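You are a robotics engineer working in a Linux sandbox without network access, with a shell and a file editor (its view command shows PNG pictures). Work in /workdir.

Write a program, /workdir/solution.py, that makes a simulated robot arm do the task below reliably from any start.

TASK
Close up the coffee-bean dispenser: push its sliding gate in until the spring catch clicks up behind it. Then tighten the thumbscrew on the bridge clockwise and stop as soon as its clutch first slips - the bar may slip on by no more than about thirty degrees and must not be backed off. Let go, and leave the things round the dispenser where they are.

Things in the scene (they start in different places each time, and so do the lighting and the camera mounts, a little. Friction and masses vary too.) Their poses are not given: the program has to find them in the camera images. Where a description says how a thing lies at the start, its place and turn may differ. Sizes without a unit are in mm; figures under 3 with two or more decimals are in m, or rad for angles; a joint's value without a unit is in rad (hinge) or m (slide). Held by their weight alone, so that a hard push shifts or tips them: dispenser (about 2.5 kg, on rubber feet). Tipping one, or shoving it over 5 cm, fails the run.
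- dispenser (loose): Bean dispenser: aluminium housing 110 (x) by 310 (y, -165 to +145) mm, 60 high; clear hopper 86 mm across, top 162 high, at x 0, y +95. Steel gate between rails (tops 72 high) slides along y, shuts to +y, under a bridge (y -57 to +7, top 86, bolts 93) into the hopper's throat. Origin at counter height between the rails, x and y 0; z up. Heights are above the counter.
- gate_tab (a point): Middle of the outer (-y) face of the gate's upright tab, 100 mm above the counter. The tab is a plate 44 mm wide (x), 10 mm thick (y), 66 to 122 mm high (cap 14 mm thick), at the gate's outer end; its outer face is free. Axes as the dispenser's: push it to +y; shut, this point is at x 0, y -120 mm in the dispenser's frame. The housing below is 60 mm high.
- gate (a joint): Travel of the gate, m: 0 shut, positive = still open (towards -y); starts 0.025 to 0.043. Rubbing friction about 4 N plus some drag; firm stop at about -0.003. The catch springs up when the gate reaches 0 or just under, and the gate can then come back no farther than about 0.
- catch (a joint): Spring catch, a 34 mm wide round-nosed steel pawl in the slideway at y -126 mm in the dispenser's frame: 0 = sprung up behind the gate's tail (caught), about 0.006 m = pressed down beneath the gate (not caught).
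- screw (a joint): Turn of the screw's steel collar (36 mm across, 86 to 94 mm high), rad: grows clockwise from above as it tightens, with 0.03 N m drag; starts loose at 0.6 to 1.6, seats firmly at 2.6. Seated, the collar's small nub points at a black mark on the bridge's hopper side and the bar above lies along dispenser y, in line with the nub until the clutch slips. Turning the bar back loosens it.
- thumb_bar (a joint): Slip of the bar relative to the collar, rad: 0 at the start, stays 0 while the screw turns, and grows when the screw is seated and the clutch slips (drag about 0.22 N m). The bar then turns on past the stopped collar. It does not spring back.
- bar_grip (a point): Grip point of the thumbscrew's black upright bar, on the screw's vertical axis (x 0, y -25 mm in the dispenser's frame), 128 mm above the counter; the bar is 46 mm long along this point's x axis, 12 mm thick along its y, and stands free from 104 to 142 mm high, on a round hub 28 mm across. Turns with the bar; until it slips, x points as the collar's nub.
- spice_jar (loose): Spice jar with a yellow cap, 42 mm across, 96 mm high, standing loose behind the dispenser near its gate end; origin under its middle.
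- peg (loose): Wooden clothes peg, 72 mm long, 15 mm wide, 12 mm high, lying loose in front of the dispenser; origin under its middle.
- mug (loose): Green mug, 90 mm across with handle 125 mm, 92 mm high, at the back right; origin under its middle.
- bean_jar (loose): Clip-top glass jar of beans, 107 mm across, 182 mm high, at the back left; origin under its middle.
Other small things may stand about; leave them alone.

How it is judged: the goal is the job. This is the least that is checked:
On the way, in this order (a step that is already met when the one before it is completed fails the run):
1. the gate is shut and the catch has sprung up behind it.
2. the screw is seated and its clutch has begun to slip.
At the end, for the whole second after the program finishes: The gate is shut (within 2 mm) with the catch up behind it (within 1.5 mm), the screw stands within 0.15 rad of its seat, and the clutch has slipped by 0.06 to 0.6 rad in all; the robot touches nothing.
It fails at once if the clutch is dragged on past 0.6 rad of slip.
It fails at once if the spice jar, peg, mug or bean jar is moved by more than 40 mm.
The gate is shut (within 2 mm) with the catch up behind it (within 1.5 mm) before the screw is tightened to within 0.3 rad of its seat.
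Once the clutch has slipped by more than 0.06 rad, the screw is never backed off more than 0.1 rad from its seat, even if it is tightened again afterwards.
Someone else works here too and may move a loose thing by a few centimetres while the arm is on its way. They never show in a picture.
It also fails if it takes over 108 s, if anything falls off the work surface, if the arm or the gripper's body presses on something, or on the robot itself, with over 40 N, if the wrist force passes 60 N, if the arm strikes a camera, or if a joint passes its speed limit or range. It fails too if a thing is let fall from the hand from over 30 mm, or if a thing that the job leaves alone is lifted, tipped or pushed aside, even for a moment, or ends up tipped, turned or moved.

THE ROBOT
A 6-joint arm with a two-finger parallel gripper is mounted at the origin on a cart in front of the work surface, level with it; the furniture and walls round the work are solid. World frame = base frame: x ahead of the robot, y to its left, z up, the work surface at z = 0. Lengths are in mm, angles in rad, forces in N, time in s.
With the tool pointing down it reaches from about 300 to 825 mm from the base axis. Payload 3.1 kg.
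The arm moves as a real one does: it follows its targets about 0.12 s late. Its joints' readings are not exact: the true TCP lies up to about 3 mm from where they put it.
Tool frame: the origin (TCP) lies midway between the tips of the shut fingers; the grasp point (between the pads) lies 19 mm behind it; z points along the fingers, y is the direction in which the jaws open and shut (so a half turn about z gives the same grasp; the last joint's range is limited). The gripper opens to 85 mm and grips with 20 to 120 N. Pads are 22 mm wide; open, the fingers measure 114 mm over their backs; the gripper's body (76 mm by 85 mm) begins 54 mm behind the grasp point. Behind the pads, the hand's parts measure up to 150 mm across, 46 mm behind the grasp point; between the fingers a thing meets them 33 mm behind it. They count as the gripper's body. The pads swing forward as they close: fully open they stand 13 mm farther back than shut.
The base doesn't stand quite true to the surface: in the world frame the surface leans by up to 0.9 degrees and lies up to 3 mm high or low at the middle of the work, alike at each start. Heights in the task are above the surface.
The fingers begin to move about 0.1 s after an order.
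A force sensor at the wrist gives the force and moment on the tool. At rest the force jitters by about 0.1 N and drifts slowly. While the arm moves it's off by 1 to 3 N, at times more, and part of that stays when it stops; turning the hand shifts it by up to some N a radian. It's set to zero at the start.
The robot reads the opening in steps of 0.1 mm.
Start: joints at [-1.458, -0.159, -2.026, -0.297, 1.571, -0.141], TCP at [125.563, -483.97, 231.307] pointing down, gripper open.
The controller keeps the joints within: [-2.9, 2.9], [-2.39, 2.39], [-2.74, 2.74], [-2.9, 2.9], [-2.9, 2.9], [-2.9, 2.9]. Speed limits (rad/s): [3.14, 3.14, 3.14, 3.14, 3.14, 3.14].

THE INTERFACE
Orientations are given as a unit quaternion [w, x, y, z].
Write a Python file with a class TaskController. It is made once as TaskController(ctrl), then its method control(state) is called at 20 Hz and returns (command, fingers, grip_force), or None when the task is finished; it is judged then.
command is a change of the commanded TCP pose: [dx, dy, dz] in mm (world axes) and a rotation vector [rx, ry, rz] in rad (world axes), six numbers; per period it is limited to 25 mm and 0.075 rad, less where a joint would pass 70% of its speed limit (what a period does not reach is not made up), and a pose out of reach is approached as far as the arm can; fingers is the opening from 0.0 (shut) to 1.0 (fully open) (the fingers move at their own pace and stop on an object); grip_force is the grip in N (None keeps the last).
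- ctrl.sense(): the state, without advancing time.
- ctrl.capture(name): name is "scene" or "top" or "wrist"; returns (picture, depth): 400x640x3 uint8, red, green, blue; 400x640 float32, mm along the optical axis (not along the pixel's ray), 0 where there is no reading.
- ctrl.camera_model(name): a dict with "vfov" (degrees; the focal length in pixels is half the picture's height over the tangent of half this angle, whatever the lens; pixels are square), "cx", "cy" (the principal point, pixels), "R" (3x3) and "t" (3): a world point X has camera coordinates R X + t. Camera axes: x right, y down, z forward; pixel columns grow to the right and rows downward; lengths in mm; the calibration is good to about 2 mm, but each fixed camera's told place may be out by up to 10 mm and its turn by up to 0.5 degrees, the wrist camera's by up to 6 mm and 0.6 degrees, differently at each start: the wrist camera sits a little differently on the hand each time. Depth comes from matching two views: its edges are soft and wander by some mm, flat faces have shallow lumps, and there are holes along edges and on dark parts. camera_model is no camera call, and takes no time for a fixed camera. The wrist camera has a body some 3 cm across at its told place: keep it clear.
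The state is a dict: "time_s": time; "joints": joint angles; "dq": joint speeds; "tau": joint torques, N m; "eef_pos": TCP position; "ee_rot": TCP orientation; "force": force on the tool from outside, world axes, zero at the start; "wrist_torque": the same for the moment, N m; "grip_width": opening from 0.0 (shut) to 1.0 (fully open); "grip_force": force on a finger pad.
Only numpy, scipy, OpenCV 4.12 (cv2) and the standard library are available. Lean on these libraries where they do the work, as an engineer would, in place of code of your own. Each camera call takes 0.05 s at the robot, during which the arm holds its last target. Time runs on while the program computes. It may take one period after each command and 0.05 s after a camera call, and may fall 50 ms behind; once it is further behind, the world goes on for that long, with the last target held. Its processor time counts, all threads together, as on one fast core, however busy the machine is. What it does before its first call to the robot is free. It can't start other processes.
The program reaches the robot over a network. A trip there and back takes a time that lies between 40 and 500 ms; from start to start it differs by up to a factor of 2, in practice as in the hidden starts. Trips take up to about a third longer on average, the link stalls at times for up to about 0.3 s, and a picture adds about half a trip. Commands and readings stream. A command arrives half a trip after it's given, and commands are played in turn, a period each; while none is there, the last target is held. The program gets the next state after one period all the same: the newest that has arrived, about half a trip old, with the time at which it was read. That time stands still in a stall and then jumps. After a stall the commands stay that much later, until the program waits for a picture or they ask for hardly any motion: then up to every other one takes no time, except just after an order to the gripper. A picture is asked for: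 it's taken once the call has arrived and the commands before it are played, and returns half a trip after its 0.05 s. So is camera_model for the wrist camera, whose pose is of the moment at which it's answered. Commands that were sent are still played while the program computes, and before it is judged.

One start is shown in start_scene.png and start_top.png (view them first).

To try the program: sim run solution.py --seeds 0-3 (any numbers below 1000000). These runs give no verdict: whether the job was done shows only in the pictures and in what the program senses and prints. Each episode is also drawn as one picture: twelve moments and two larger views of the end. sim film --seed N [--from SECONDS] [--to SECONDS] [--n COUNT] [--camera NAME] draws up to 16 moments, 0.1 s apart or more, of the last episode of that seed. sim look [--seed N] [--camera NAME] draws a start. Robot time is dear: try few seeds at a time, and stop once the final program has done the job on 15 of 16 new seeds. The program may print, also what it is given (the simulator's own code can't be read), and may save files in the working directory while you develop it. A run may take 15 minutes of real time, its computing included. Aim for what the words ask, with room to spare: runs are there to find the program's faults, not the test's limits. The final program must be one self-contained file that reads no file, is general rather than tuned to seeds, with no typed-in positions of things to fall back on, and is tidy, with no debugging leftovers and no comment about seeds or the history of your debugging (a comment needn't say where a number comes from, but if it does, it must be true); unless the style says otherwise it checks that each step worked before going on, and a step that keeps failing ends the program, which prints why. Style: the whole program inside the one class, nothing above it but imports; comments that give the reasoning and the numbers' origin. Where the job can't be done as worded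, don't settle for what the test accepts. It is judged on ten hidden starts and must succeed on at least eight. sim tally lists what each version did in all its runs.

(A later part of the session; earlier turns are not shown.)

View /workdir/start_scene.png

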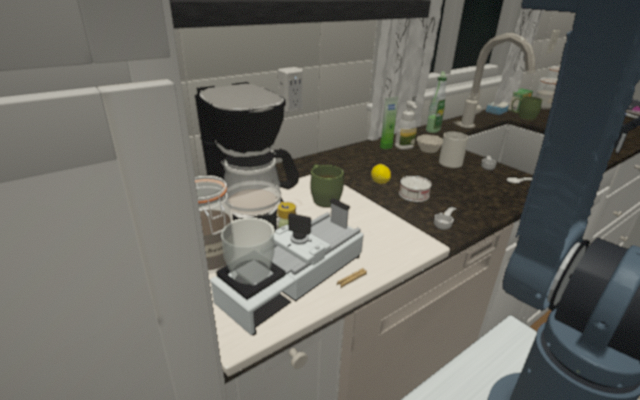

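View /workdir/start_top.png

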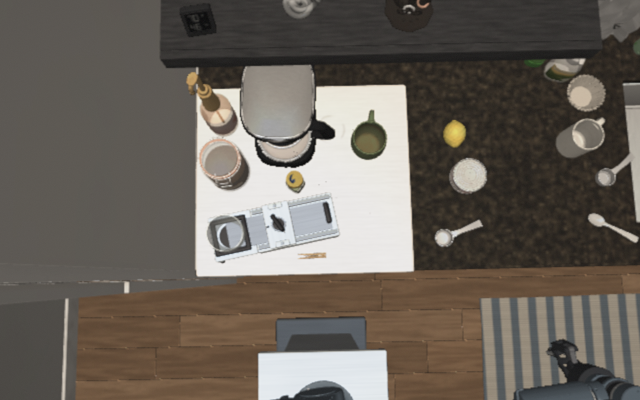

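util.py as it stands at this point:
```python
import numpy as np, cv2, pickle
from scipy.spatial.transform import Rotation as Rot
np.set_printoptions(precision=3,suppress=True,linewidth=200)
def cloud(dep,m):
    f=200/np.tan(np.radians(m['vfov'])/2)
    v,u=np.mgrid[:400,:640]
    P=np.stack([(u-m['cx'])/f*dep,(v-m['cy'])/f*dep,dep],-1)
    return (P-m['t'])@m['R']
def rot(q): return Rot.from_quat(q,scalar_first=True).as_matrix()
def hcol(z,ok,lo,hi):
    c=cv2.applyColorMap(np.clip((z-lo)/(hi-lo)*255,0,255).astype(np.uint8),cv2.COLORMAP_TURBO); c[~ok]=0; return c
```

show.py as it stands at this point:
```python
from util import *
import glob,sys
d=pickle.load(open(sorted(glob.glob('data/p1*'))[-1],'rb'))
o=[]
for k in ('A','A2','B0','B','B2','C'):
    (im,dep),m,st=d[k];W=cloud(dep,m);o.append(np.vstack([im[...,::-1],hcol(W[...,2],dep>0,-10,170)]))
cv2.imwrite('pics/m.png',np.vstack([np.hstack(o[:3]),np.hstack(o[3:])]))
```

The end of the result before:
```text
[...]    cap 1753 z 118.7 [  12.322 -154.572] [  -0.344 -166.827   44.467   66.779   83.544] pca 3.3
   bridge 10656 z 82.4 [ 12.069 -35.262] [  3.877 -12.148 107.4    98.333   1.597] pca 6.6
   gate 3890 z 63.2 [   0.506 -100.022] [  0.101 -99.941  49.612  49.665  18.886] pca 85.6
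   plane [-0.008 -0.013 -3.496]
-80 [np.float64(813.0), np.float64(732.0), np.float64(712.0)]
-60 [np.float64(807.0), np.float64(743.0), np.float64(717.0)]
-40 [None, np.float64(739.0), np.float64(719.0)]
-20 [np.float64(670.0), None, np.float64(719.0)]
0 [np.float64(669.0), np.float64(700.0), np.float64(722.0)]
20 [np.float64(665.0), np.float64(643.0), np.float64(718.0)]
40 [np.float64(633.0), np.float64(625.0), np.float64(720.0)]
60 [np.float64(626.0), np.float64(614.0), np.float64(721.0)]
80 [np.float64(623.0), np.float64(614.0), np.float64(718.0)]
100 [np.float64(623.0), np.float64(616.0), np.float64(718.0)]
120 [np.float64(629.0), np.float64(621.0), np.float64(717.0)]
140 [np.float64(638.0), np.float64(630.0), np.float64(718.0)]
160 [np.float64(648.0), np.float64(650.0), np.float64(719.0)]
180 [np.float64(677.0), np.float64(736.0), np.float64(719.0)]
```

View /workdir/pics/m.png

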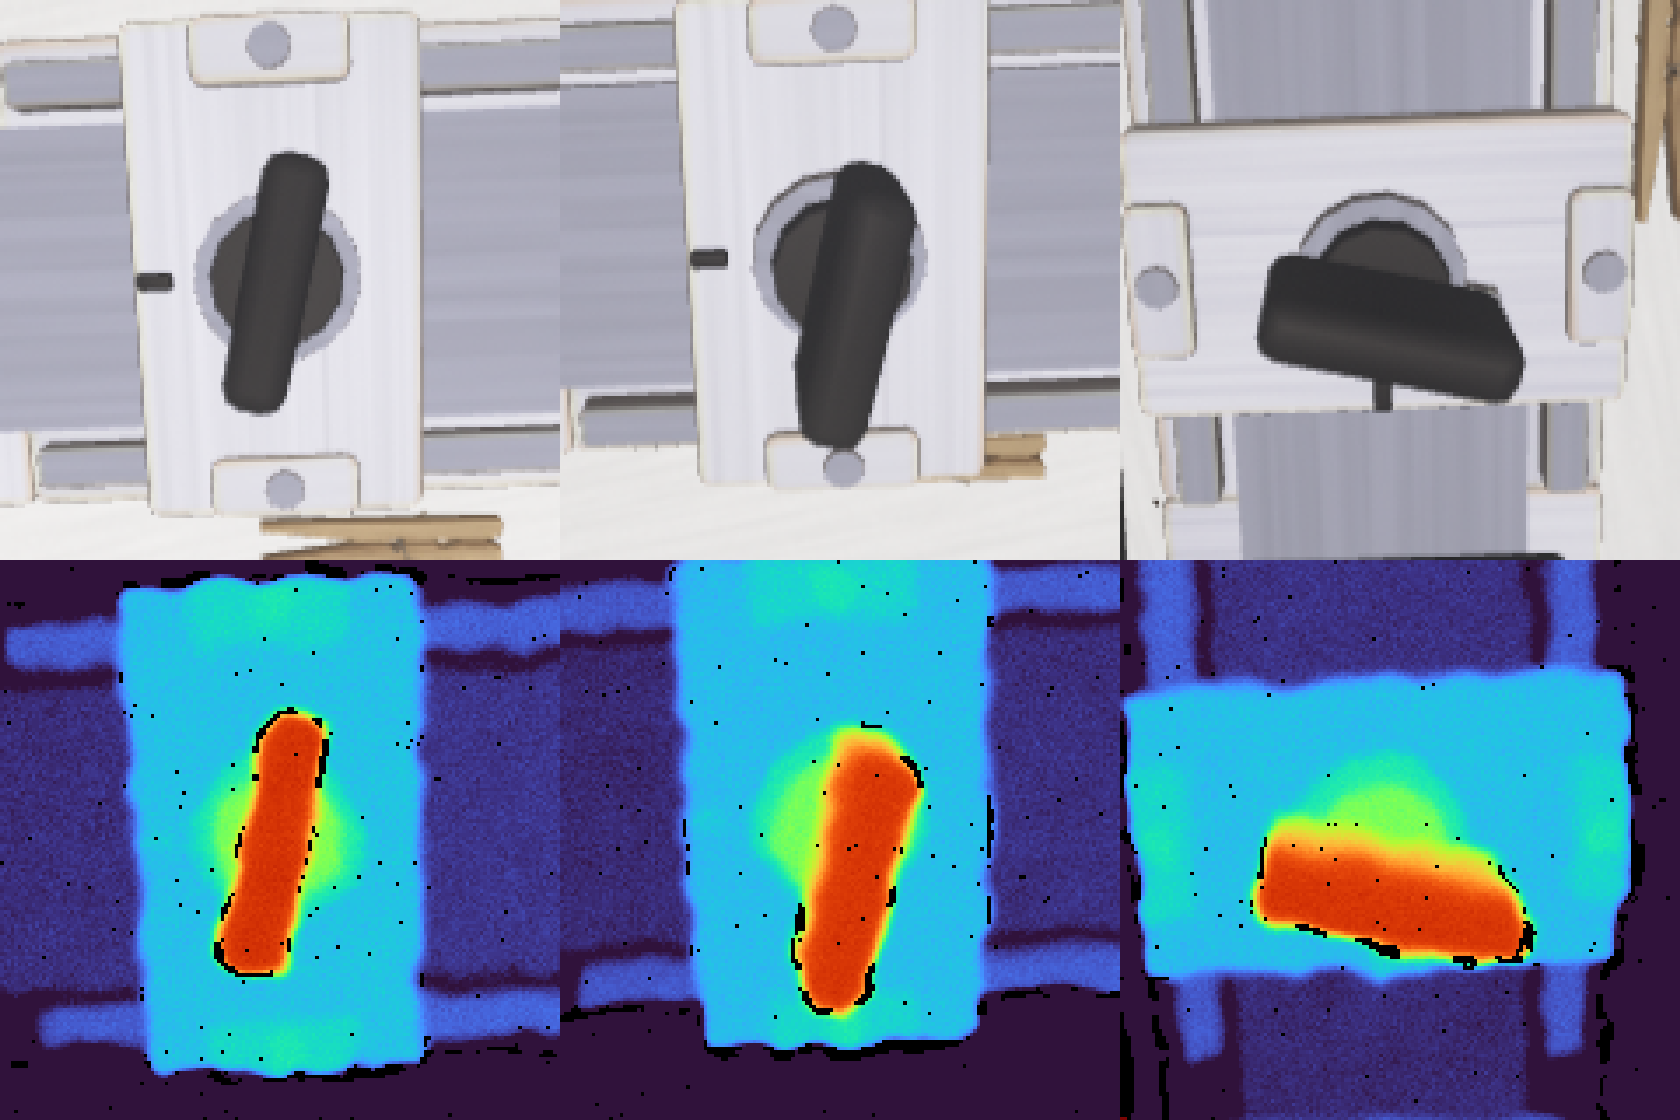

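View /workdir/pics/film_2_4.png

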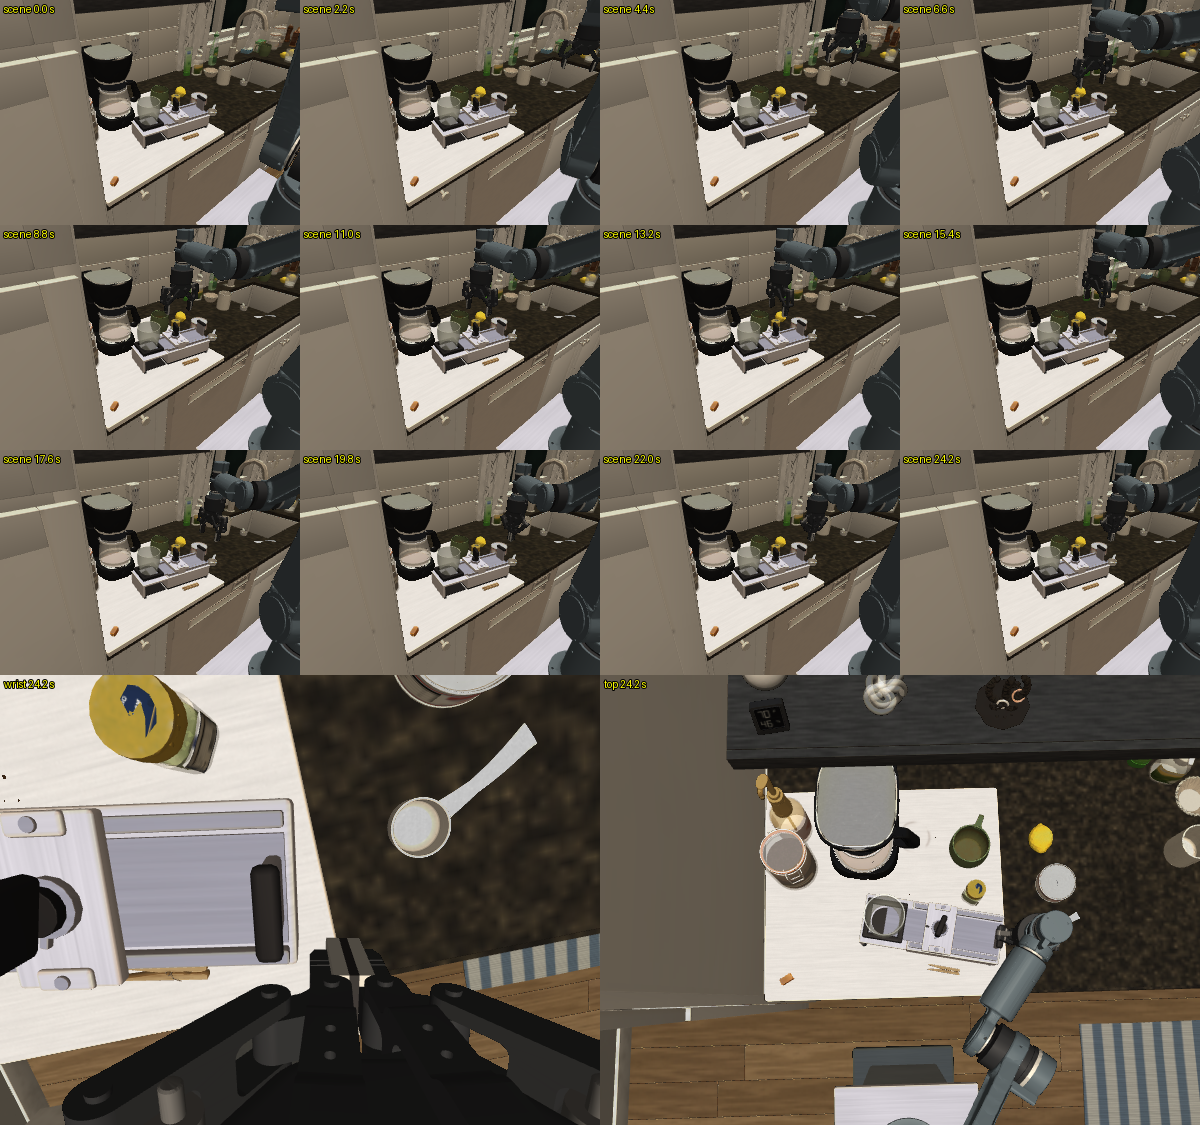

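```bash
cd /workdir; cat > solution.py <<'E'
from types import SimpleNamespace

import cv2
import numpy as np
from scipy.spatial.transform import Rotation


class TaskController:
    PERIOD = 0.05
    BAR_TOP, CAP_TOP = 142.0, 122.0
    SCREW_Y = -25.0
    SHUT_SPAN = 90.0
    OVERTRAVEL = 3.0
    LOOK_Z = 200.0
    PUSH_Z = 98.0
    GRIP_Z = 113.0
    PUSH_REACH = 18.0
    SLIP = 0.2

    class Failure(Exception):
        """A step did not work."""

    def __init__(self, ctrl):
        self.ctrl = ctrl
        self.state = None
        self.target, self.heading = None, None
        self.fingers, self.grip = 1.0, 40.0
        self.camera_error = np.zeros(2)
        self.trips = []
        self.steps = self.job()

    def control(self, state):
        self.state = state
        return next(self.steps, None)

    def job(self):
        try:
            seen = yield from self.approach()
            seen = yield from self.calibrate(seen, seen.yaw, seen.yaw - np.pi / 2)
            seen = yield from self.shut_gate(seen)
            yield from self.tighten(seen)
        except self.Failure as why:
            print("Stopped:", why)

    def approach(self):
        screw, yaw = self.find_dispenser()
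        tool = self.tool_rotation()
        self.target, self.heading = self.state["eef_pos"].copy(), self.tool_heading()
        level = Rotation.from_euler("xz", [np.pi, self.heading]) * tool.inv()
        yield np.r_[0, 0, 0, level.as_rotvec()], self.fingers, self.grip
        yield from self.move(np.r_[screw, self.LOOK_Z + 30], yaw, speed=300)
        yield from self.settle()
        tool = self.tool_rotation()
        self.target, self.heading = self.state["eef_pos"].copy(), self.tool_heading()
        level = Rotation.from_euler("xz", [np.pi, self.heading]) * tool.inv()
        yield np.r_[0, 0, 0, level.as_rotvec()], self.fingers, self.grip
        return (yield from self.look(screw, yaw))

    def calibrate(self, seen, first, second):
        spot = seen.screw - 45 * seen.inward
        a = yield from self.look(spot, first)
        b = yield from self.look(spot, second)
        shift = (b.screw + b.cap - a.screw - a.cap) / 2
        change = np.linalg.solve(self.turn(second) - self.turn(first), shift)
        self.camera_error += change
        print('camera error', self.camera_error, b.screw - a.screw, b.cap - a.cap)
        b.screw -= self.turn(second) @ change
        b.cap -= self.turn(second) @ change
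        return b

    def shut_gate(self, seen):
        inward = np.r_[seen.inward, 0]
        touch = np.r_[seen.cap, seen.floor + self.PUSH_Z] - self.PUSH_REACH * inward
        start = touch - 12 * inward
        self.fingers = 0.0
        yield from self.move(start + [0, 0, 50], seen.yaw - np.pi / 2)
        yield from self.move(start, speed=50)
        yield from self.settle()
        zero = self.state["force"]
        yield from self.move(touch + (seen.gate - 3) * inward, speed=20)
        yield from self.settle()
        for _ in range(200):
            if (zero - self.state["force"]) @ inward > 11:
                break
            yield self.command(inward * self.PERIOD * 0.8 / self.delay())
        yield from self.settle()
        print('pushed', (self.state['eef_pos'] - touch) @ inward - seen.gate, (zero - self.state["force"]) @ inward)
        yield from self.move(self.target - 12 * inward, speed=40)
        yield from self.move(self.target + [0, 0, 80])
        self.fingers = 1.0
        yield from self.hold(1.0)
        self.ctrl.capture('wrist'); self.ctrl.camera_model('wrist')
        seen = yield from self.calibrate(seen, seen.yaw - np.pi / 2, seen.yaw)
        if seen.gate > 1:
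            raise self.Failure('gate')
        return seen

    def tighten(self, seen):
        seat = seen.yaw - np.pi / 2
        start = seat + (seen.bar - seat) % np.pi
        self.fingers = 0.55
        yield from self.move(np.r_[seen.screw, self.LOOK_Z - 30], start)
        yield from self.move(np.r_[seen.screw, seen.floor + self.GRIP_Z], speed=50)
        yield from self.settle()
        print('at', self.state['eef_pos'] - self.target)
        zero, zero_moment = self.state["force"], self.state["wrist_torque"][2]
        for self.fingers in np.r_[np.linspace(0.5, 0.22, 8), np.linspace(0.22, 0.08, 20), 0]:
            yield self.command()
        yield from self.settle()
        print('grip', self.state['grip_width'] * 85, self.state['force'] - zero)
        goal = seat - self.SLIP
        while self.heading > goal + 1e-6:
            rate = 0.4 if self.heading > seat + 0.15 else 0.12
            force = (self.state["force"] - zero) * [1, 1, 0]
            size = np.linalg.norm(force)
            give = force * max(0, 1 - 2.5 / max(size, 1e-6)) * 0.02 * self.PERIOD / self.delay()
            yield self.command(give, -min(rate * self.PERIOD, self.heading - goal))
        yield from self.settle()
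        print('seat', seat, self.tool_heading())
        self.fingers = 0.55
        yield from self.hold(0.6)
        yield from self.move(np.r_[self.target[:2], self.LOOK_Z])
        self.fingers = 1.0
        seen = yield from self.look(seen.screw - 45 * seen.inward, seen.yaw)
        print('slip', (seen.yaw - seen.bar) % np.pi - np.pi / 2)

    # ------------------------------------------------------------ seeing

    def points(self, camera):
        _, depth = self.ctrl.capture(camera)
        model = self.ctrl.camera_model(camera)
        focal = depth.shape[0] / 2 / np.tan(np.radians(model["vfov"]) / 2)
        row, col = np.nonzero(depth)
        rays = np.c_[(col - model["cx"]) / focal, (row - model["cy"]) / focal, np.ones(len(row))]
        return (rays * depth[row, col, None] - model["t"]) @ model["R"]

    @staticmethod
    def height_map(points, corner, shape, cell):
        index = np.round((points[:, :2] - corner) / cell).astype(int)
        inside = np.all((index >= 0) & (index < shape), axis=1)
        heights = np.zeros(shape)
        np.maximum.at(heights, tuple(index[inside].T), points[inside, 2])
        return cv2.morphologyEx(heights.astype(np.float32), cv2.MORPH_CLOSE, np.ones((3, 3)))

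    def find_dispenser(self):
        cell, half, corner = 4.0, 48, np.array([100.0, -700.0])
        heights = np.minimum(self.height_map(self.points("top"), corner, (225, 350), cell), 170)
        grid = np.moveaxis(np.mgrid[-half:half + 1, -half:half + 1], 0, -1) * cell
        fits = []
        for yaw in np.radians(np.arange(-90, 90, 4)):
            x, y = np.moveaxis(grid @ self.turn(yaw), -1, 0)
            shape = np.zeros(x.shape, np.float32)
            shape[(abs(x) < 55) & (abs(y + 10) < 155)] = 66
            shape[(abs(x) < 55) & (abs(y + 25) < 32)] = 88
            shape[abs(np.hypot(x, y - 95) - 38) < 6] = 120
            mask = ((abs(x) < 72) & (abs(y + 10) < 172)).astype(np.float32)
            misfit = cv2.matchTemplate(heights, shape, cv2.TM_SQDIFF, mask=mask) / mask.sum()
            least, _, place, _ = cv2.minMaxLoc(misfit)
            fits.append((least, yaw, place[::-1]))
        least, yaw, place = min(fits)
        origin = corner + (np.array(place) + half) * cell
        print('top', least ** .5, yaw, origin)
        return origin + self.turn(yaw) @ [0, self.SCREW_Y], yaw

    def plates(self, points, near, top):
        corner = near - 200
        points = points[abs(points[:, 2] - top - 5) < 25]
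        heights = self.height_map(points, corner, (400, 400), 1.0)
        mask = cv2.morphologyEx((heights > top - 14).astype(np.uint8), cv2.MORPH_CLOSE, np.ones((5, 5)))
        count, labels = cv2.connectedComponents(cv2.morphologyEx(mask, cv2.MORPH_OPEN, np.ones((3, 3))))
        found = []
        for label in range(1, count):
            blob = labels == label
            level = np.percentile(heights[blob], 70)
            cells = np.argwhere(blob & (heights > level - 5)).astype(np.float32)
            thick, long = sorted(cv2.minAreaRect(cells)[1])
            if abs(level - top) < 12 and 7 < thick < 20 and 38 < long < 54:
                m = cv2.moments(cv2.convexHull(cells))
                found.append(SimpleNamespace(
                    middle=corner + np.array([m["m10"], m["m01"]]) / m["m00"], floor=level - top,
                    heading=np.arctan2(2 * m["mu11"], m["mu20"] - m["mu02"]) / 2))
        return found

    def measure(self, points, near):
        for bar in self.plates(points, near, self.BAR_TOP):
            for cap in self.plates(points, near, self.CAP_TOP):
                span = np.linalg.norm(bar.middle - cap.middle)
                if -8 < span - self.SHUT_SPAN < 50 and abs(bar.floor - cap.floor) < 7:
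                    inward = (bar.middle - cap.middle) / span
                    return SimpleNamespace(
                        screw=bar.middle, cap=cap.middle, inward=inward, bar=bar.heading,
                        yaw=np.arctan2(-inward[0], inward[1]), gate=span - self.SHUT_SPAN,
                        floor=(bar.floor + cap.floor) / 2)
        return None

    def look(self, spot, heading):
        self.fingers = 1.0
        yield from self.move(np.r_[spot, self.LOOK_Z], heading)
        yield from self.settle()
        for _ in range(3):
            points = self.points("wrist")
            points[:, :2] -= self.turn(heading) @ self.camera_error
            seen = self.measure(points, spot)
            if seen:
                return seen
        raise self.Failure("the wrist camera does not find the thumbscrew and the gate's tab")

    # ------------------------------------------------------------ moving

    @staticmethod
    def turn(angle):
        return Rotation.from_euler("z", angle).as_matrix()[:2, :2]

    def tool_rotation(self):
        return Rotation.from_quat(self.state["ee_rot"], scalar_first=True)

    def tool_heading(self):
        x_axis = self.tool_rotation().apply([1, 0, 0])
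        return np.arctan2(x_axis[1], x_axis[0])

    def delay(self):
        return np.median(self.trips) + 0.2

    def command(self, shift=(0.0, 0.0, 0.0), spin=0.0):
        self.target = self.target + shift
        self.heading += spin
        return np.r_[shift, 0, 0, spin], self.fingers, self.grip

    def hold(self, seconds):
        for _ in range(round(seconds / self.PERIOD)):
            yield self.command()

    def settle(self):
        self.ctrl.camera_model("wrist")
        played = self.ctrl.sense()["time_s"]
        if len(self.trips) < 5:
            self.ctrl.camera_model("wrist")
            self.trips.append(self.ctrl.sense()["time_s"] - played)
        while self.state["time_s"] < played + 0.4:
            yield self.command()

    def move(self, place, heading=None, speed=150.0):
        shift = place - self.target
        spin = 0.0 if heading is None else heading - self.heading
        seconds = np.pi / 2 * max(np.linalg.norm(shift) / speed, abs(spin) / 1.3, 0.25)
        phase = np.linspace(0, np.pi, int(seconds / self.PERIOD) + 2)
        for share in -np.diff(np.cos(phase)) / 2:
            yield self.command(shift * share, spin * share)
E
cat > wrap.txt <<'E'


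import pickle, time, os
_Base = TaskController
class _Rec:
    def __init__(s, c): s.c=c; s.pics=[]; s.pend=None
    def sense(s): return s.c.sense()
    def capture(s, n):
        s.pend=s.c.capture(n); return s.pend
    def camera_model(s, n):
        m=s.c.camera_model(n)
        if s.pend is not None: s.pics.append((n,s.pend,m,s.c.sense())); s.pend=None
        return m
class TaskController(_Base):
    def __init__(s, c):
        np.set_printoptions(precision=2,suppress=True)
        super().__init__(_Rec(c)); s.log=[]; s.seens=[]
    def measure(s,*a,**k):
        r=super().measure(*a,**k); s.seens.append(r)
        print('  [%.1f]'%s.state['time_s'], r and 'screw %s cap %s yaw %.3f bar %.3f gate %.1f floor %.1f'%(r.screw,r.cap,r.yaw,r.bar,r.gate,r.floor)); return r
    def control(s, st):
        r=super().control(st)
        s.log.append((st,None if s.target is None else s.target.copy(),s.heading,s.fingers))
        if r is None:
            n='data/r_%d.pkl'%(time.time()*1000%1e9); print('  ',n,'trips',np.array(s.trips))
            pickle.dump(dict(log=s.log,pics=s.ctrl.pics,seens=s.seens),open(n,'wb'))
        return r
E
cat > plot.py <<'E'
from util import *
import sys
d=pickle.load(open(sys.argv[1],'rb'));L=[l for l in d['log'] if l[1] is not None]
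t0,t1=(float(sys.argv[2]),float(sys.argv[3])) if len(sys.argv)>2 else (0,L[-1][0]['time_s'])
L=[l for l in L if t0<=l[0]['time_s']<=t1]
g=lambda k:np.array([l[0][k] for l in L]);t=g('time_s')
hd=np.array([np.arctan2(*rot(q)[1::-1,0]) for q in g('ee_rot')])
rows=[('pos-target',np.clip(g('eef_pos')-[l[1] for l in L],-5,5)),('force',g('force')),('Mz',g('wrist_torque')[:,2:]),('Mxy',g('wrist_torque')[:,:2]),('heading',np.c_[hd,[l[2] for l in L]]),('z,width,gripF',np.c_[g('eef_pos')[:,2]-100,g('grip_width')*85,g('grip_force')])]
W,H=1700,210;im=np.full((H*len(rows),W,3),255,np.uint8)
for i,(n,Y) in enumerate(rows):
    lo,hi=Y.min(),Y.max();X=lambda t:60+(t-t0)/(t1-t0)*(W-70);Z=lambda y:i*H+H-15-(y-lo)/(hi-lo+1e-9)*(H-30)
    for s in range(int(t0)+1,int(t1)+1,1 if t1-t0<30 else 2): cv2.line(im,(int(X(s)),i*H),(int(X(s)),i*H+H),(230,230,230));cv2.putText(im,str(s),(int(X(s)),i*H+H-2),0,.4,(0,0,0))
    for y in np.linspace(lo,hi,5): cv2.line(im,(60,int(Z(y))),(W,int(Z(y))),(220,220,220));cv2.putText(im,'%.2f'%y,(2,int(Z(y))),0,.45,(0,0,0))
    for y,c in zip(Y.T,[(0,0,220),(0,150,0),(220,0,0)]): cv2.polylines(im,[np.c_[X(t),Z(y)].astype(np.int32)],False,c,1,cv2.LINE_AA)
    cv2.putText(im,n,(70,i*H+14),0,.55,(0,0,0))
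cv2.imwrite('pics/p.png',im)
P=[p[1][0][...,::-1] for p in d['pics']];P+=[P[0]*0]*(-len(P)%3)
cv2.imwrite('pics/m.png',np.vstack([np.hstack(P[i:i+3]) for i in range(0,len(P),3)]))
E
cat solution.py wrap.txt > dev.py; sim run dev.py --seeds 5-5; python3 plot.py $(ls -t data/r_* | head -1)
```

View /workdir/pics/p.png

View /workdir/pics/m.png

```text
seed 5: ran (59.18 s, 0.29 s of it while the program computed)
  peaks (forces smoothed over 0.04 s; joint_speed as a share of its limit): {'wrist_N': 24.93, 'joint_speed': 0.43}
  printed:
    top 21.26432622549369 -0.3141592653589793 [496.  48.]
      [6.1] screw [493.4   25.03] cap [457.07 -95.33] yaw -0.293 bar -0.730 gate 35.7 floor -4.1
      [8.2] screw [493.18  25.31] cap [455.45 -94.53] yaw -0.305 bar -0.744 gate 35.6 floor -3.9
      [11.8] screw [488.6   23.43] cap [452.1  -96.03] yaw -0.297 bar -0.766 gate 34.9 floor -4.0
    camera error [ 3.04 -0.28] [-4.58 -1.88] [-3.36 -1.49]
    pushed 12.31384772572089 9.944251586204699
      [36.0] screw [492.31  32.22] cap [466.99 -50.58] yaw -0.297 bar -0.778 gate -3.4 floor -4.3
      [39.5] screw [493.12  31.99] cap [466.35 -50.37] yaw -0.314 bar -0.731 gate -3.4 floor -4.0
    camera error [ 3.09 -0.31] [ 0.81 -0.23] [-0.64  0.22]
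    at [0.09 0.17 0.09]
    grip 11.419262295081966 [-0.99  0.43  2.02]
    seat -1.8850514397136116 -2.0796737770006004
      [56.8] screw [492.35  33.63] cap [466.54 -50.49] yaw -0.298 bar 1.093 gate -2.0 floor -4.4
    slip 0.18046483967930338
       data/r_216225594.pkl trips [0.27 0.27 0.27 0.3  0.3 ]
seed 5 drawn, picture: /workdir/pics/film_3_5.png
1 run
```

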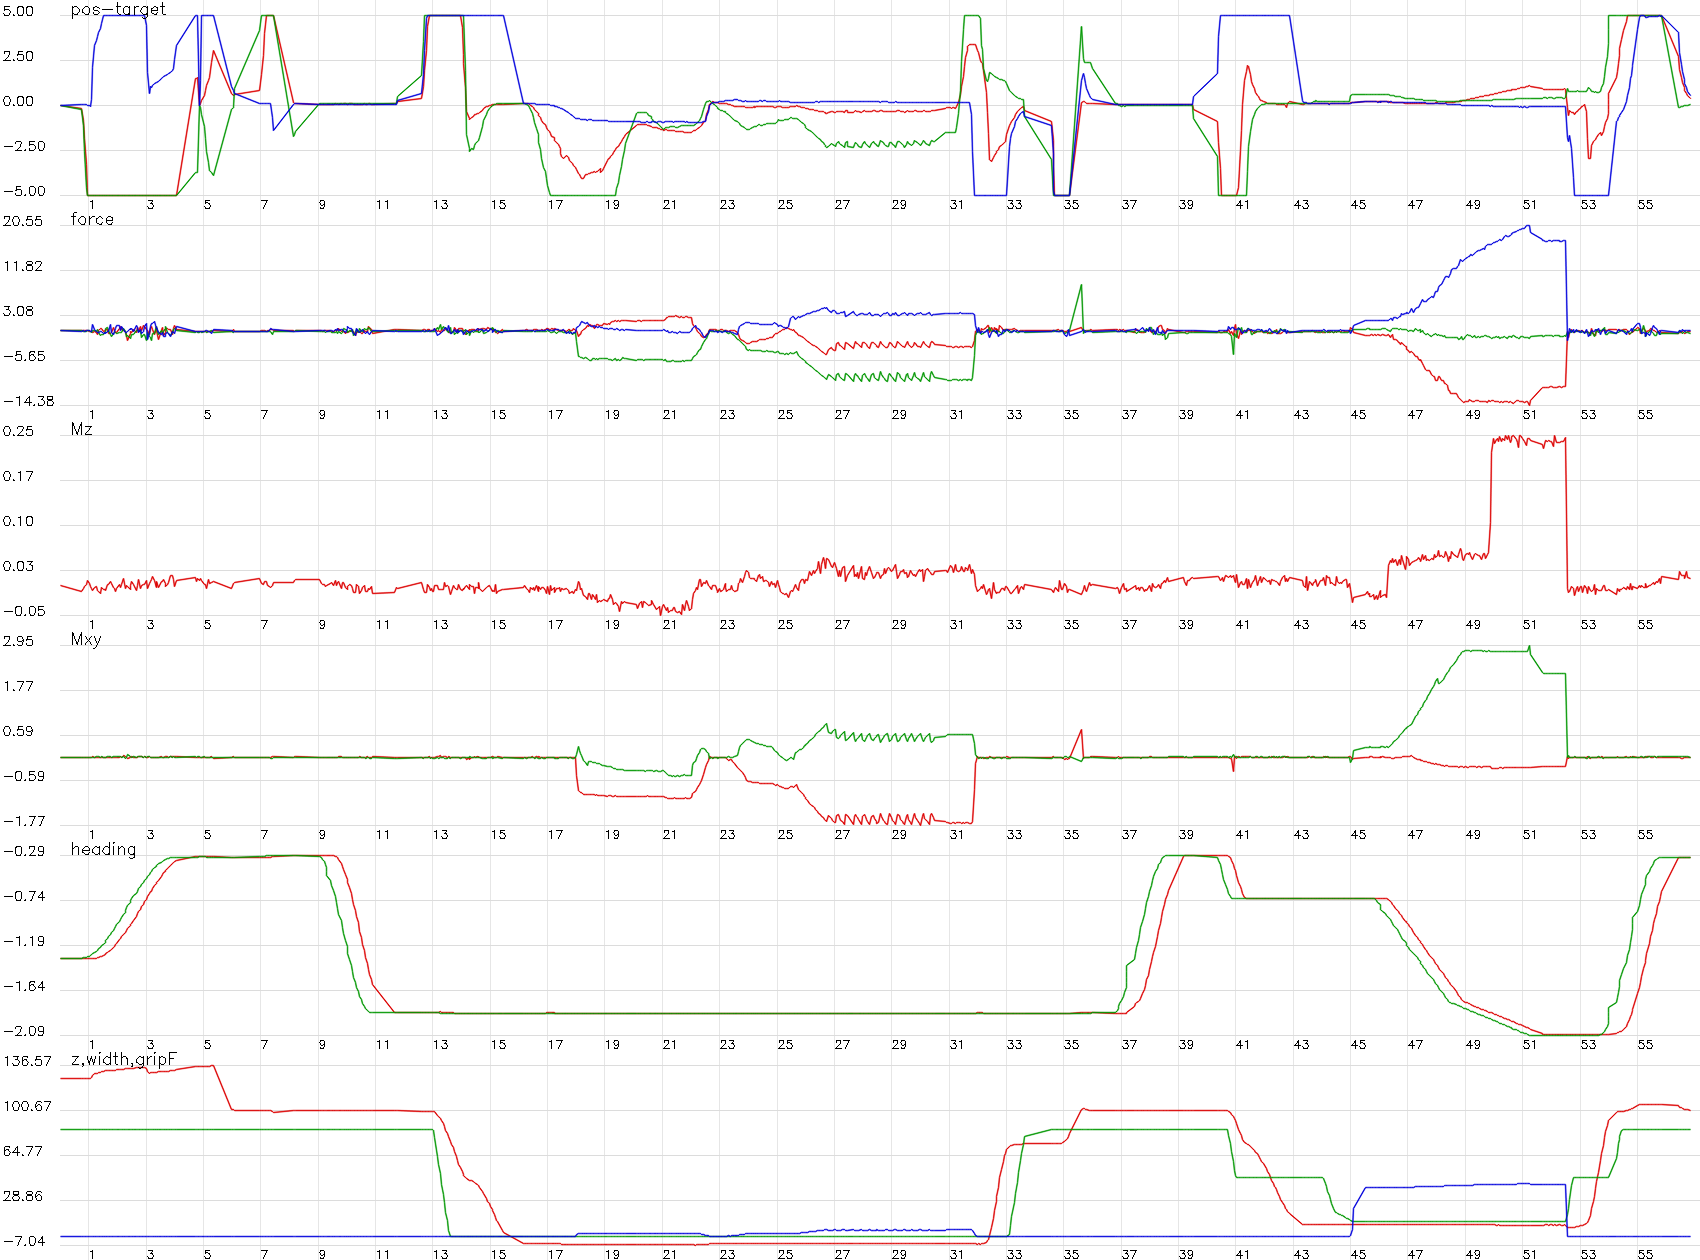

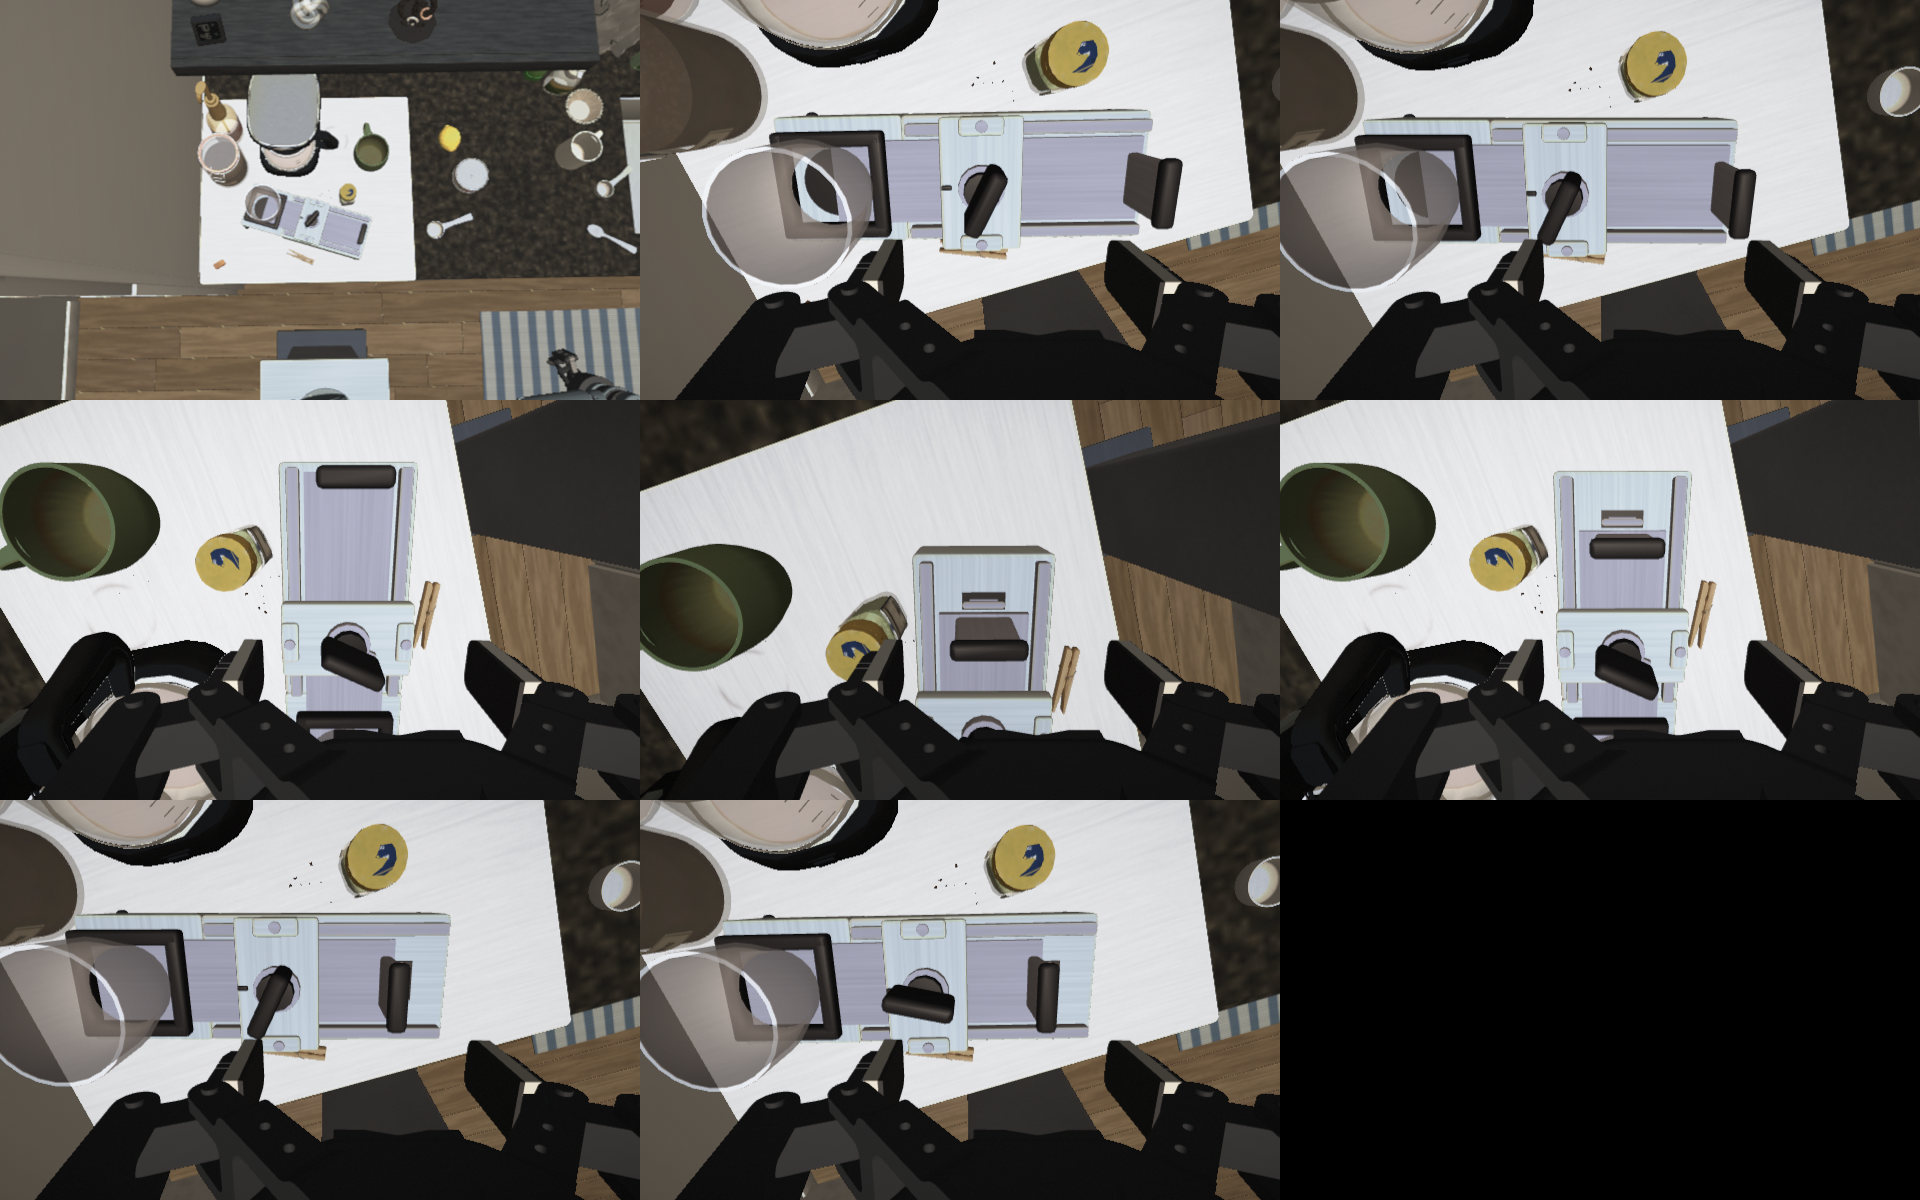

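```bash
cd /workdir; cat > an2.py <<'E'
from util import *
import glob
from scipy.optimize import least_squares
from scipy import ndimage as ndi
d=pickle.load(open('data/r_216225594.pkl','rb'))
s=d['seens'][2];last=-99
for st,tg,h,f in d['log']:
    if 17<st['time_s']<28:
        g=s.gate-((st['eef_pos'][:2]-s.cap)@s.inward+16)
        if abs(g-last)>(0.35 if g<7 or g>33 else 3): last=g;print('%.1f:%.1f'%(g,-st['force'][:2]@s.inward),end='  ')
print()
s=d['seens'][3]
for i in (4,5):
    n,(im,dep),m,st=d['pics'][i];W=cloud(dep,m)[dep>0];h=s.yaw-np.pi/2
    W[:,:2]-=Rot.from_euler('z',h).as_matrix()[:2,:2]@[3.04,-.28]
    L=(W[:,:2]-s.screw)@Rot.from_euler('z',s.yaw).as_matrix()[:2,:2]-[0,25]
    print([(y,round(float(np.median(W[(abs(L[:,0])<12)&(abs(L[:,1]-y)<1),2])),1)) for y in range(-150,-118,2)])
# silhouette fit
def fit(im,dep,m,p0,floor,r):
    f=200/np.tan(np.radians(m['vfov'])/2)
    def proj(X):
        c=X@m['R'].T+m['t'];return c[:,:2]/c[:,2:]*f+[m['cx'],m['cy']],f/c[:,2]
    an=np.linspace(0,2*np.pi,48,endpoint=False);D=np.c_[np.cos(an),np.sin(an)]
    box=np.array([[x*(23-r),y*(6-r),z] for x in(-1,1) for y in(-1,1) for z in(104+r,142-r)])
    hub=np.vstack([np.c_[14*D,np.full(48,z)] for z in(94,104)]);M=np.vstack([box,hub]);rad=np.r_[[r]*8,[0]*96]
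    def sup(p):
        uv,sc=proj(Rot.from_euler('z',p[2]).apply(M)+[p[0],p[1],floor]);return (uv@D.T+(rad*sc)[:,None]).max(0)+p[3]
    g=im.mean(-1);c=proj(np.array([[p0[0],p0[1],floor+140]]))[0][0].round().astype(int)
    win=g[c[1]-50:c[1]+50,c[0]-50:c[0]+50];th=(np.percentile(win,5)+np.percentile(win,60))/2
    lab,_=ndi.label(cv2.morphologyEx((g<th).astype(np.uint8),cv2.MORPH_OPEN,cv2.getStructuringElement(cv2.MORPH_ELLIPSE,(9,9))))
    P=np.argwhere(lab==lab[c[1],c[0]])[:,::-1];S=(P@D.T).max(0)
    o=least_squares(lambda p:sup(p)-S,np.r_[p0,0],loss='cauchy',f_scale=.7);return o.x,np.median(abs(o.fun)),abs(o.fun).max()
for r in (2,3,4,5):
  print('r',r)
  for i,k in((1,0),(2,1),(3,2),(5,3),(6,4),(7,5)):
    n,(im,dep),m,st=d['pics'][i];s=d['seens'][k]
    print(i,*fit(im,dep,m,np.r_[s.screw,s.bar],-3,r),st['eef_pos'])
  e=pickle.load(open(glob.glob('data/p1*')[0],'rb'))
  for k in('A','A2','B0','B'):
    (im,dep),m,st=e[k];print(k,*fit(im,dep,m,[490,-79,-.4],-2.5,r))
cv2.imwrite('pics/m.png',np.hstack([cv2.resize(d['pics'][i][1][0][a:a+150,280:420,::-1],None,fx=5,fy=5,interpolation=2) for i,a in((4,140),(5,60))]))
E
python3 an2.py
```

View /workdir/pics/m.png

```text
47.7:0.1  47.0:0.2  46.4:0.1  45.6:0.3  44.9:0.2  44.3:0.2  43.8:0.2  43.3:0.1  42.6:0.4  40.8:0.3  40.0:0.2  39.3:-0.1  38.5:0.2  37.6:0.5  36.7:0.3  35.8:0.2  35.1:1.9  33.9:4.9  33.3:5.2  29.8:4.8  25.9:5.1  22.4:4.7  18.8:4.9  15.7:4.8  12.1:4.8  9.0:4.7  5.8:4.9  5.4:4.9  5.0:4.6  4.6:4.8  4.2:4.7  3.7:4.4  3.3:4.0  2.9:3.6  2.1:2.6  1.7:1.9  1.3:0.7  0.9:0.0  0.5:2.4  0.2:4.3  -0.2:4.2  -0.6:4.1  -1.0:4.2  -1.3:4.1  -1.8:4.1  -2.2:4.2  -2.5:4.3  -2.9:4.2  -3.5:9.2  -4.0:8.8  -4.6:8.6  -5.0:9.1  -5.5:9.0  
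[(-150, 255.0), (-148, 254.7), (-146, 242.5), (-144, 56.6), (-142, 56.1), (-140, 56.2), (-138, 56.0), (-136, 55.8), (-134, 56.1), (-132, 56.3), (-130, 56.4), (-128, 57.8), (-126, 60.9), (-124, 61.2), (-122, 59.4), (-120, 57.2)]
[(-150, 56.0), (-148, 56.0), (-146, 56.2), (-144, 56.2), (-142, 56.1), (-140, 56.2), (-138, 56.3), (-136, 56.4), (-134, 56.7), (-132, 56.5), (-130, 56.7), (-128, 59.1), (-126, 61.6), (-124, 60.9), (-122, 59.4), (-120, 57.8)]
r 2
1 [494.078  24.805  -0.755  -2.319] 0.4245025015107746 1.6475366295618414 [488.333  24.306 200.091]
2 [514.987  62.531 579.191 216.313] 104.4651710952354 217.71739781611336 [480.445 -17.973 200.039]
3 [488.192  22.206  -0.755  -2.207] 0.40291393554654586 2.421792646594099 [480.225 -17.908 199.829]
5 [490.501  28.487  -0.752  -2.256] 0.32458449275691237 1.9804518897271919 [476.63  -16.678 200.016]
6 [499.558  37.984 591.754 216.375] 85.16413779287197 177.4958172387593 [476.606 -16.826 200.022]
7 [496.044  30.775   1.06   -2.176] 0.4455364796827439 1.4792832811680796 [479.098 -10.703 199.976]
A [489.953 -78.909  -0.407  -2.479] 0.44663608584444603 2.496824121523389
A2 [491.376 -78.978  -0.422  -3.01 ] 0.4631285938815779 2.3774549098204716
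B0 [490.667 -81.894  -0.404  -2.79 ] 0.45418804602465457 1.8469675484857646
B [490.689 -82.132  -0.396  -1.988] 0.36634754299498695 1.7941326552729322
r 3
1 [493.812  24.779  -0.757  -1.727] 0.24028183953673476 1.2088069160153623 [488.333  24.306 200.091]
2 [484.223  53.735 591.934 199.083] 76.56564877079035 219.6441169088763 [480.445 -17.973 200.039]
3 [488.25   22.569  -0.752  -1.61 ] 0.27250400283828213 1.6342033217403014 [480.225 -17.908 199.829]
5 [490.588  28.921  -0.748  -1.689] 0.272435432260437 1.0571213216104525 [476.63  -16.678 200.016]
6 [534.886 101.297 573.043 208.818] 158.23492651508684 288.2307452984507 [476.606 -16.826 200.022]
7 [495.749  30.994   1.06   -1.624] 0.29434006455602457 1.343800495499238 [479.098 -10.703 199.976]
A [489.951 -78.921  -0.407  -1.739] 0.323509627542947 1.7401038432436735
A2 [491.259 -78.934  -0.419  -2.156] 0.3737497464352799 1.5108830661588968
B0 [490.696 -81.596  -0.404  -2.092] 0.2772191474080046 1.2539721140324502
B [490.75  -81.878  -0.4    -1.465] 0.2784021219722561 1.2303976013498925
r 4
1 [493.611  24.726  -0.756  -1.121] 0.1937879628506778 0.6906920497307851 [488.333  24.306 200.091]
2 [489.632  50.071 368.702 191.059] 78.45435427432803 224.1612182703717 [480.445 -17.973 200.039]
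3 [488.315  22.933  -0.75   -1.049] 0.21016907141752483 0.7972341762382484 [480.225 -17.908 199.829]
5 [490.688  29.272  -0.748  -1.088] 0.2151240221916737 0.7150987852726871 [476.63  -16.678 200.016]
6 [491.177  32.086 585.747 223.165] 75.87418431590572 163.42057766302412 [476.606 -16.826 200.022]
7 [495.506  31.147   1.063  -1.063] 0.25604212467311527 1.6281852039127216 [479.098 -10.703 199.976]
A [489.928 -78.983  -0.406  -1.092] 0.13022237910575996 1.0030829025255912
A2 [491.104 -78.973  -0.415  -1.407] 0.2191773478347443 0.7446951638112296
B0 [490.746 -81.323  -0.406  -1.431] 0.17366860879440082 0.8056798582658189
B [490.845 -81.646  -0.406  -0.96 ] 0.16179937996325577 0.9664465157745497
r 5
1 [493.446  24.674  -0.754  -0.52 ] 0.3095647746261676 0.909632936565913 [488.333  24.306 200.091]
2 [497.215  59.924 611.708 181.084] 77.24879719189363 245.0230343937443 [480.445 -17.973 200.039]
3 [488.4    23.229  -0.751  -0.454] 0.2018839471112983 0.9586368957577065 [480.225 -17.908 199.829]
5 [490.771  29.543  -0.749  -0.451] 0.229024429248172 1.0093441384538124 [476.63  -16.678 200.016]
6 [522.955  70.137 588.751 205.922] 121.87470485812423 249.97349314097028 [476.606 -16.826 200.022]
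7 [495.301  31.319   1.064  -0.494] 0.302520096237771 1.810279483735144 [479.098 -10.703 199.976]
A [489.919 -79.014  -0.406  -0.509] 0.17383840040017517 0.7662388781546383
A2 [490.952 -79.007  -0.413  -0.744] 0.14423704667916581 0.9596330662619152
B0 [490.794 -81.046  -0.408  -0.839] 0.15147423223443468 1.0069135773005655
B [490.93  -81.408  -0.411  -0.508] 0.15616861587357533 1.4376960577788793
```

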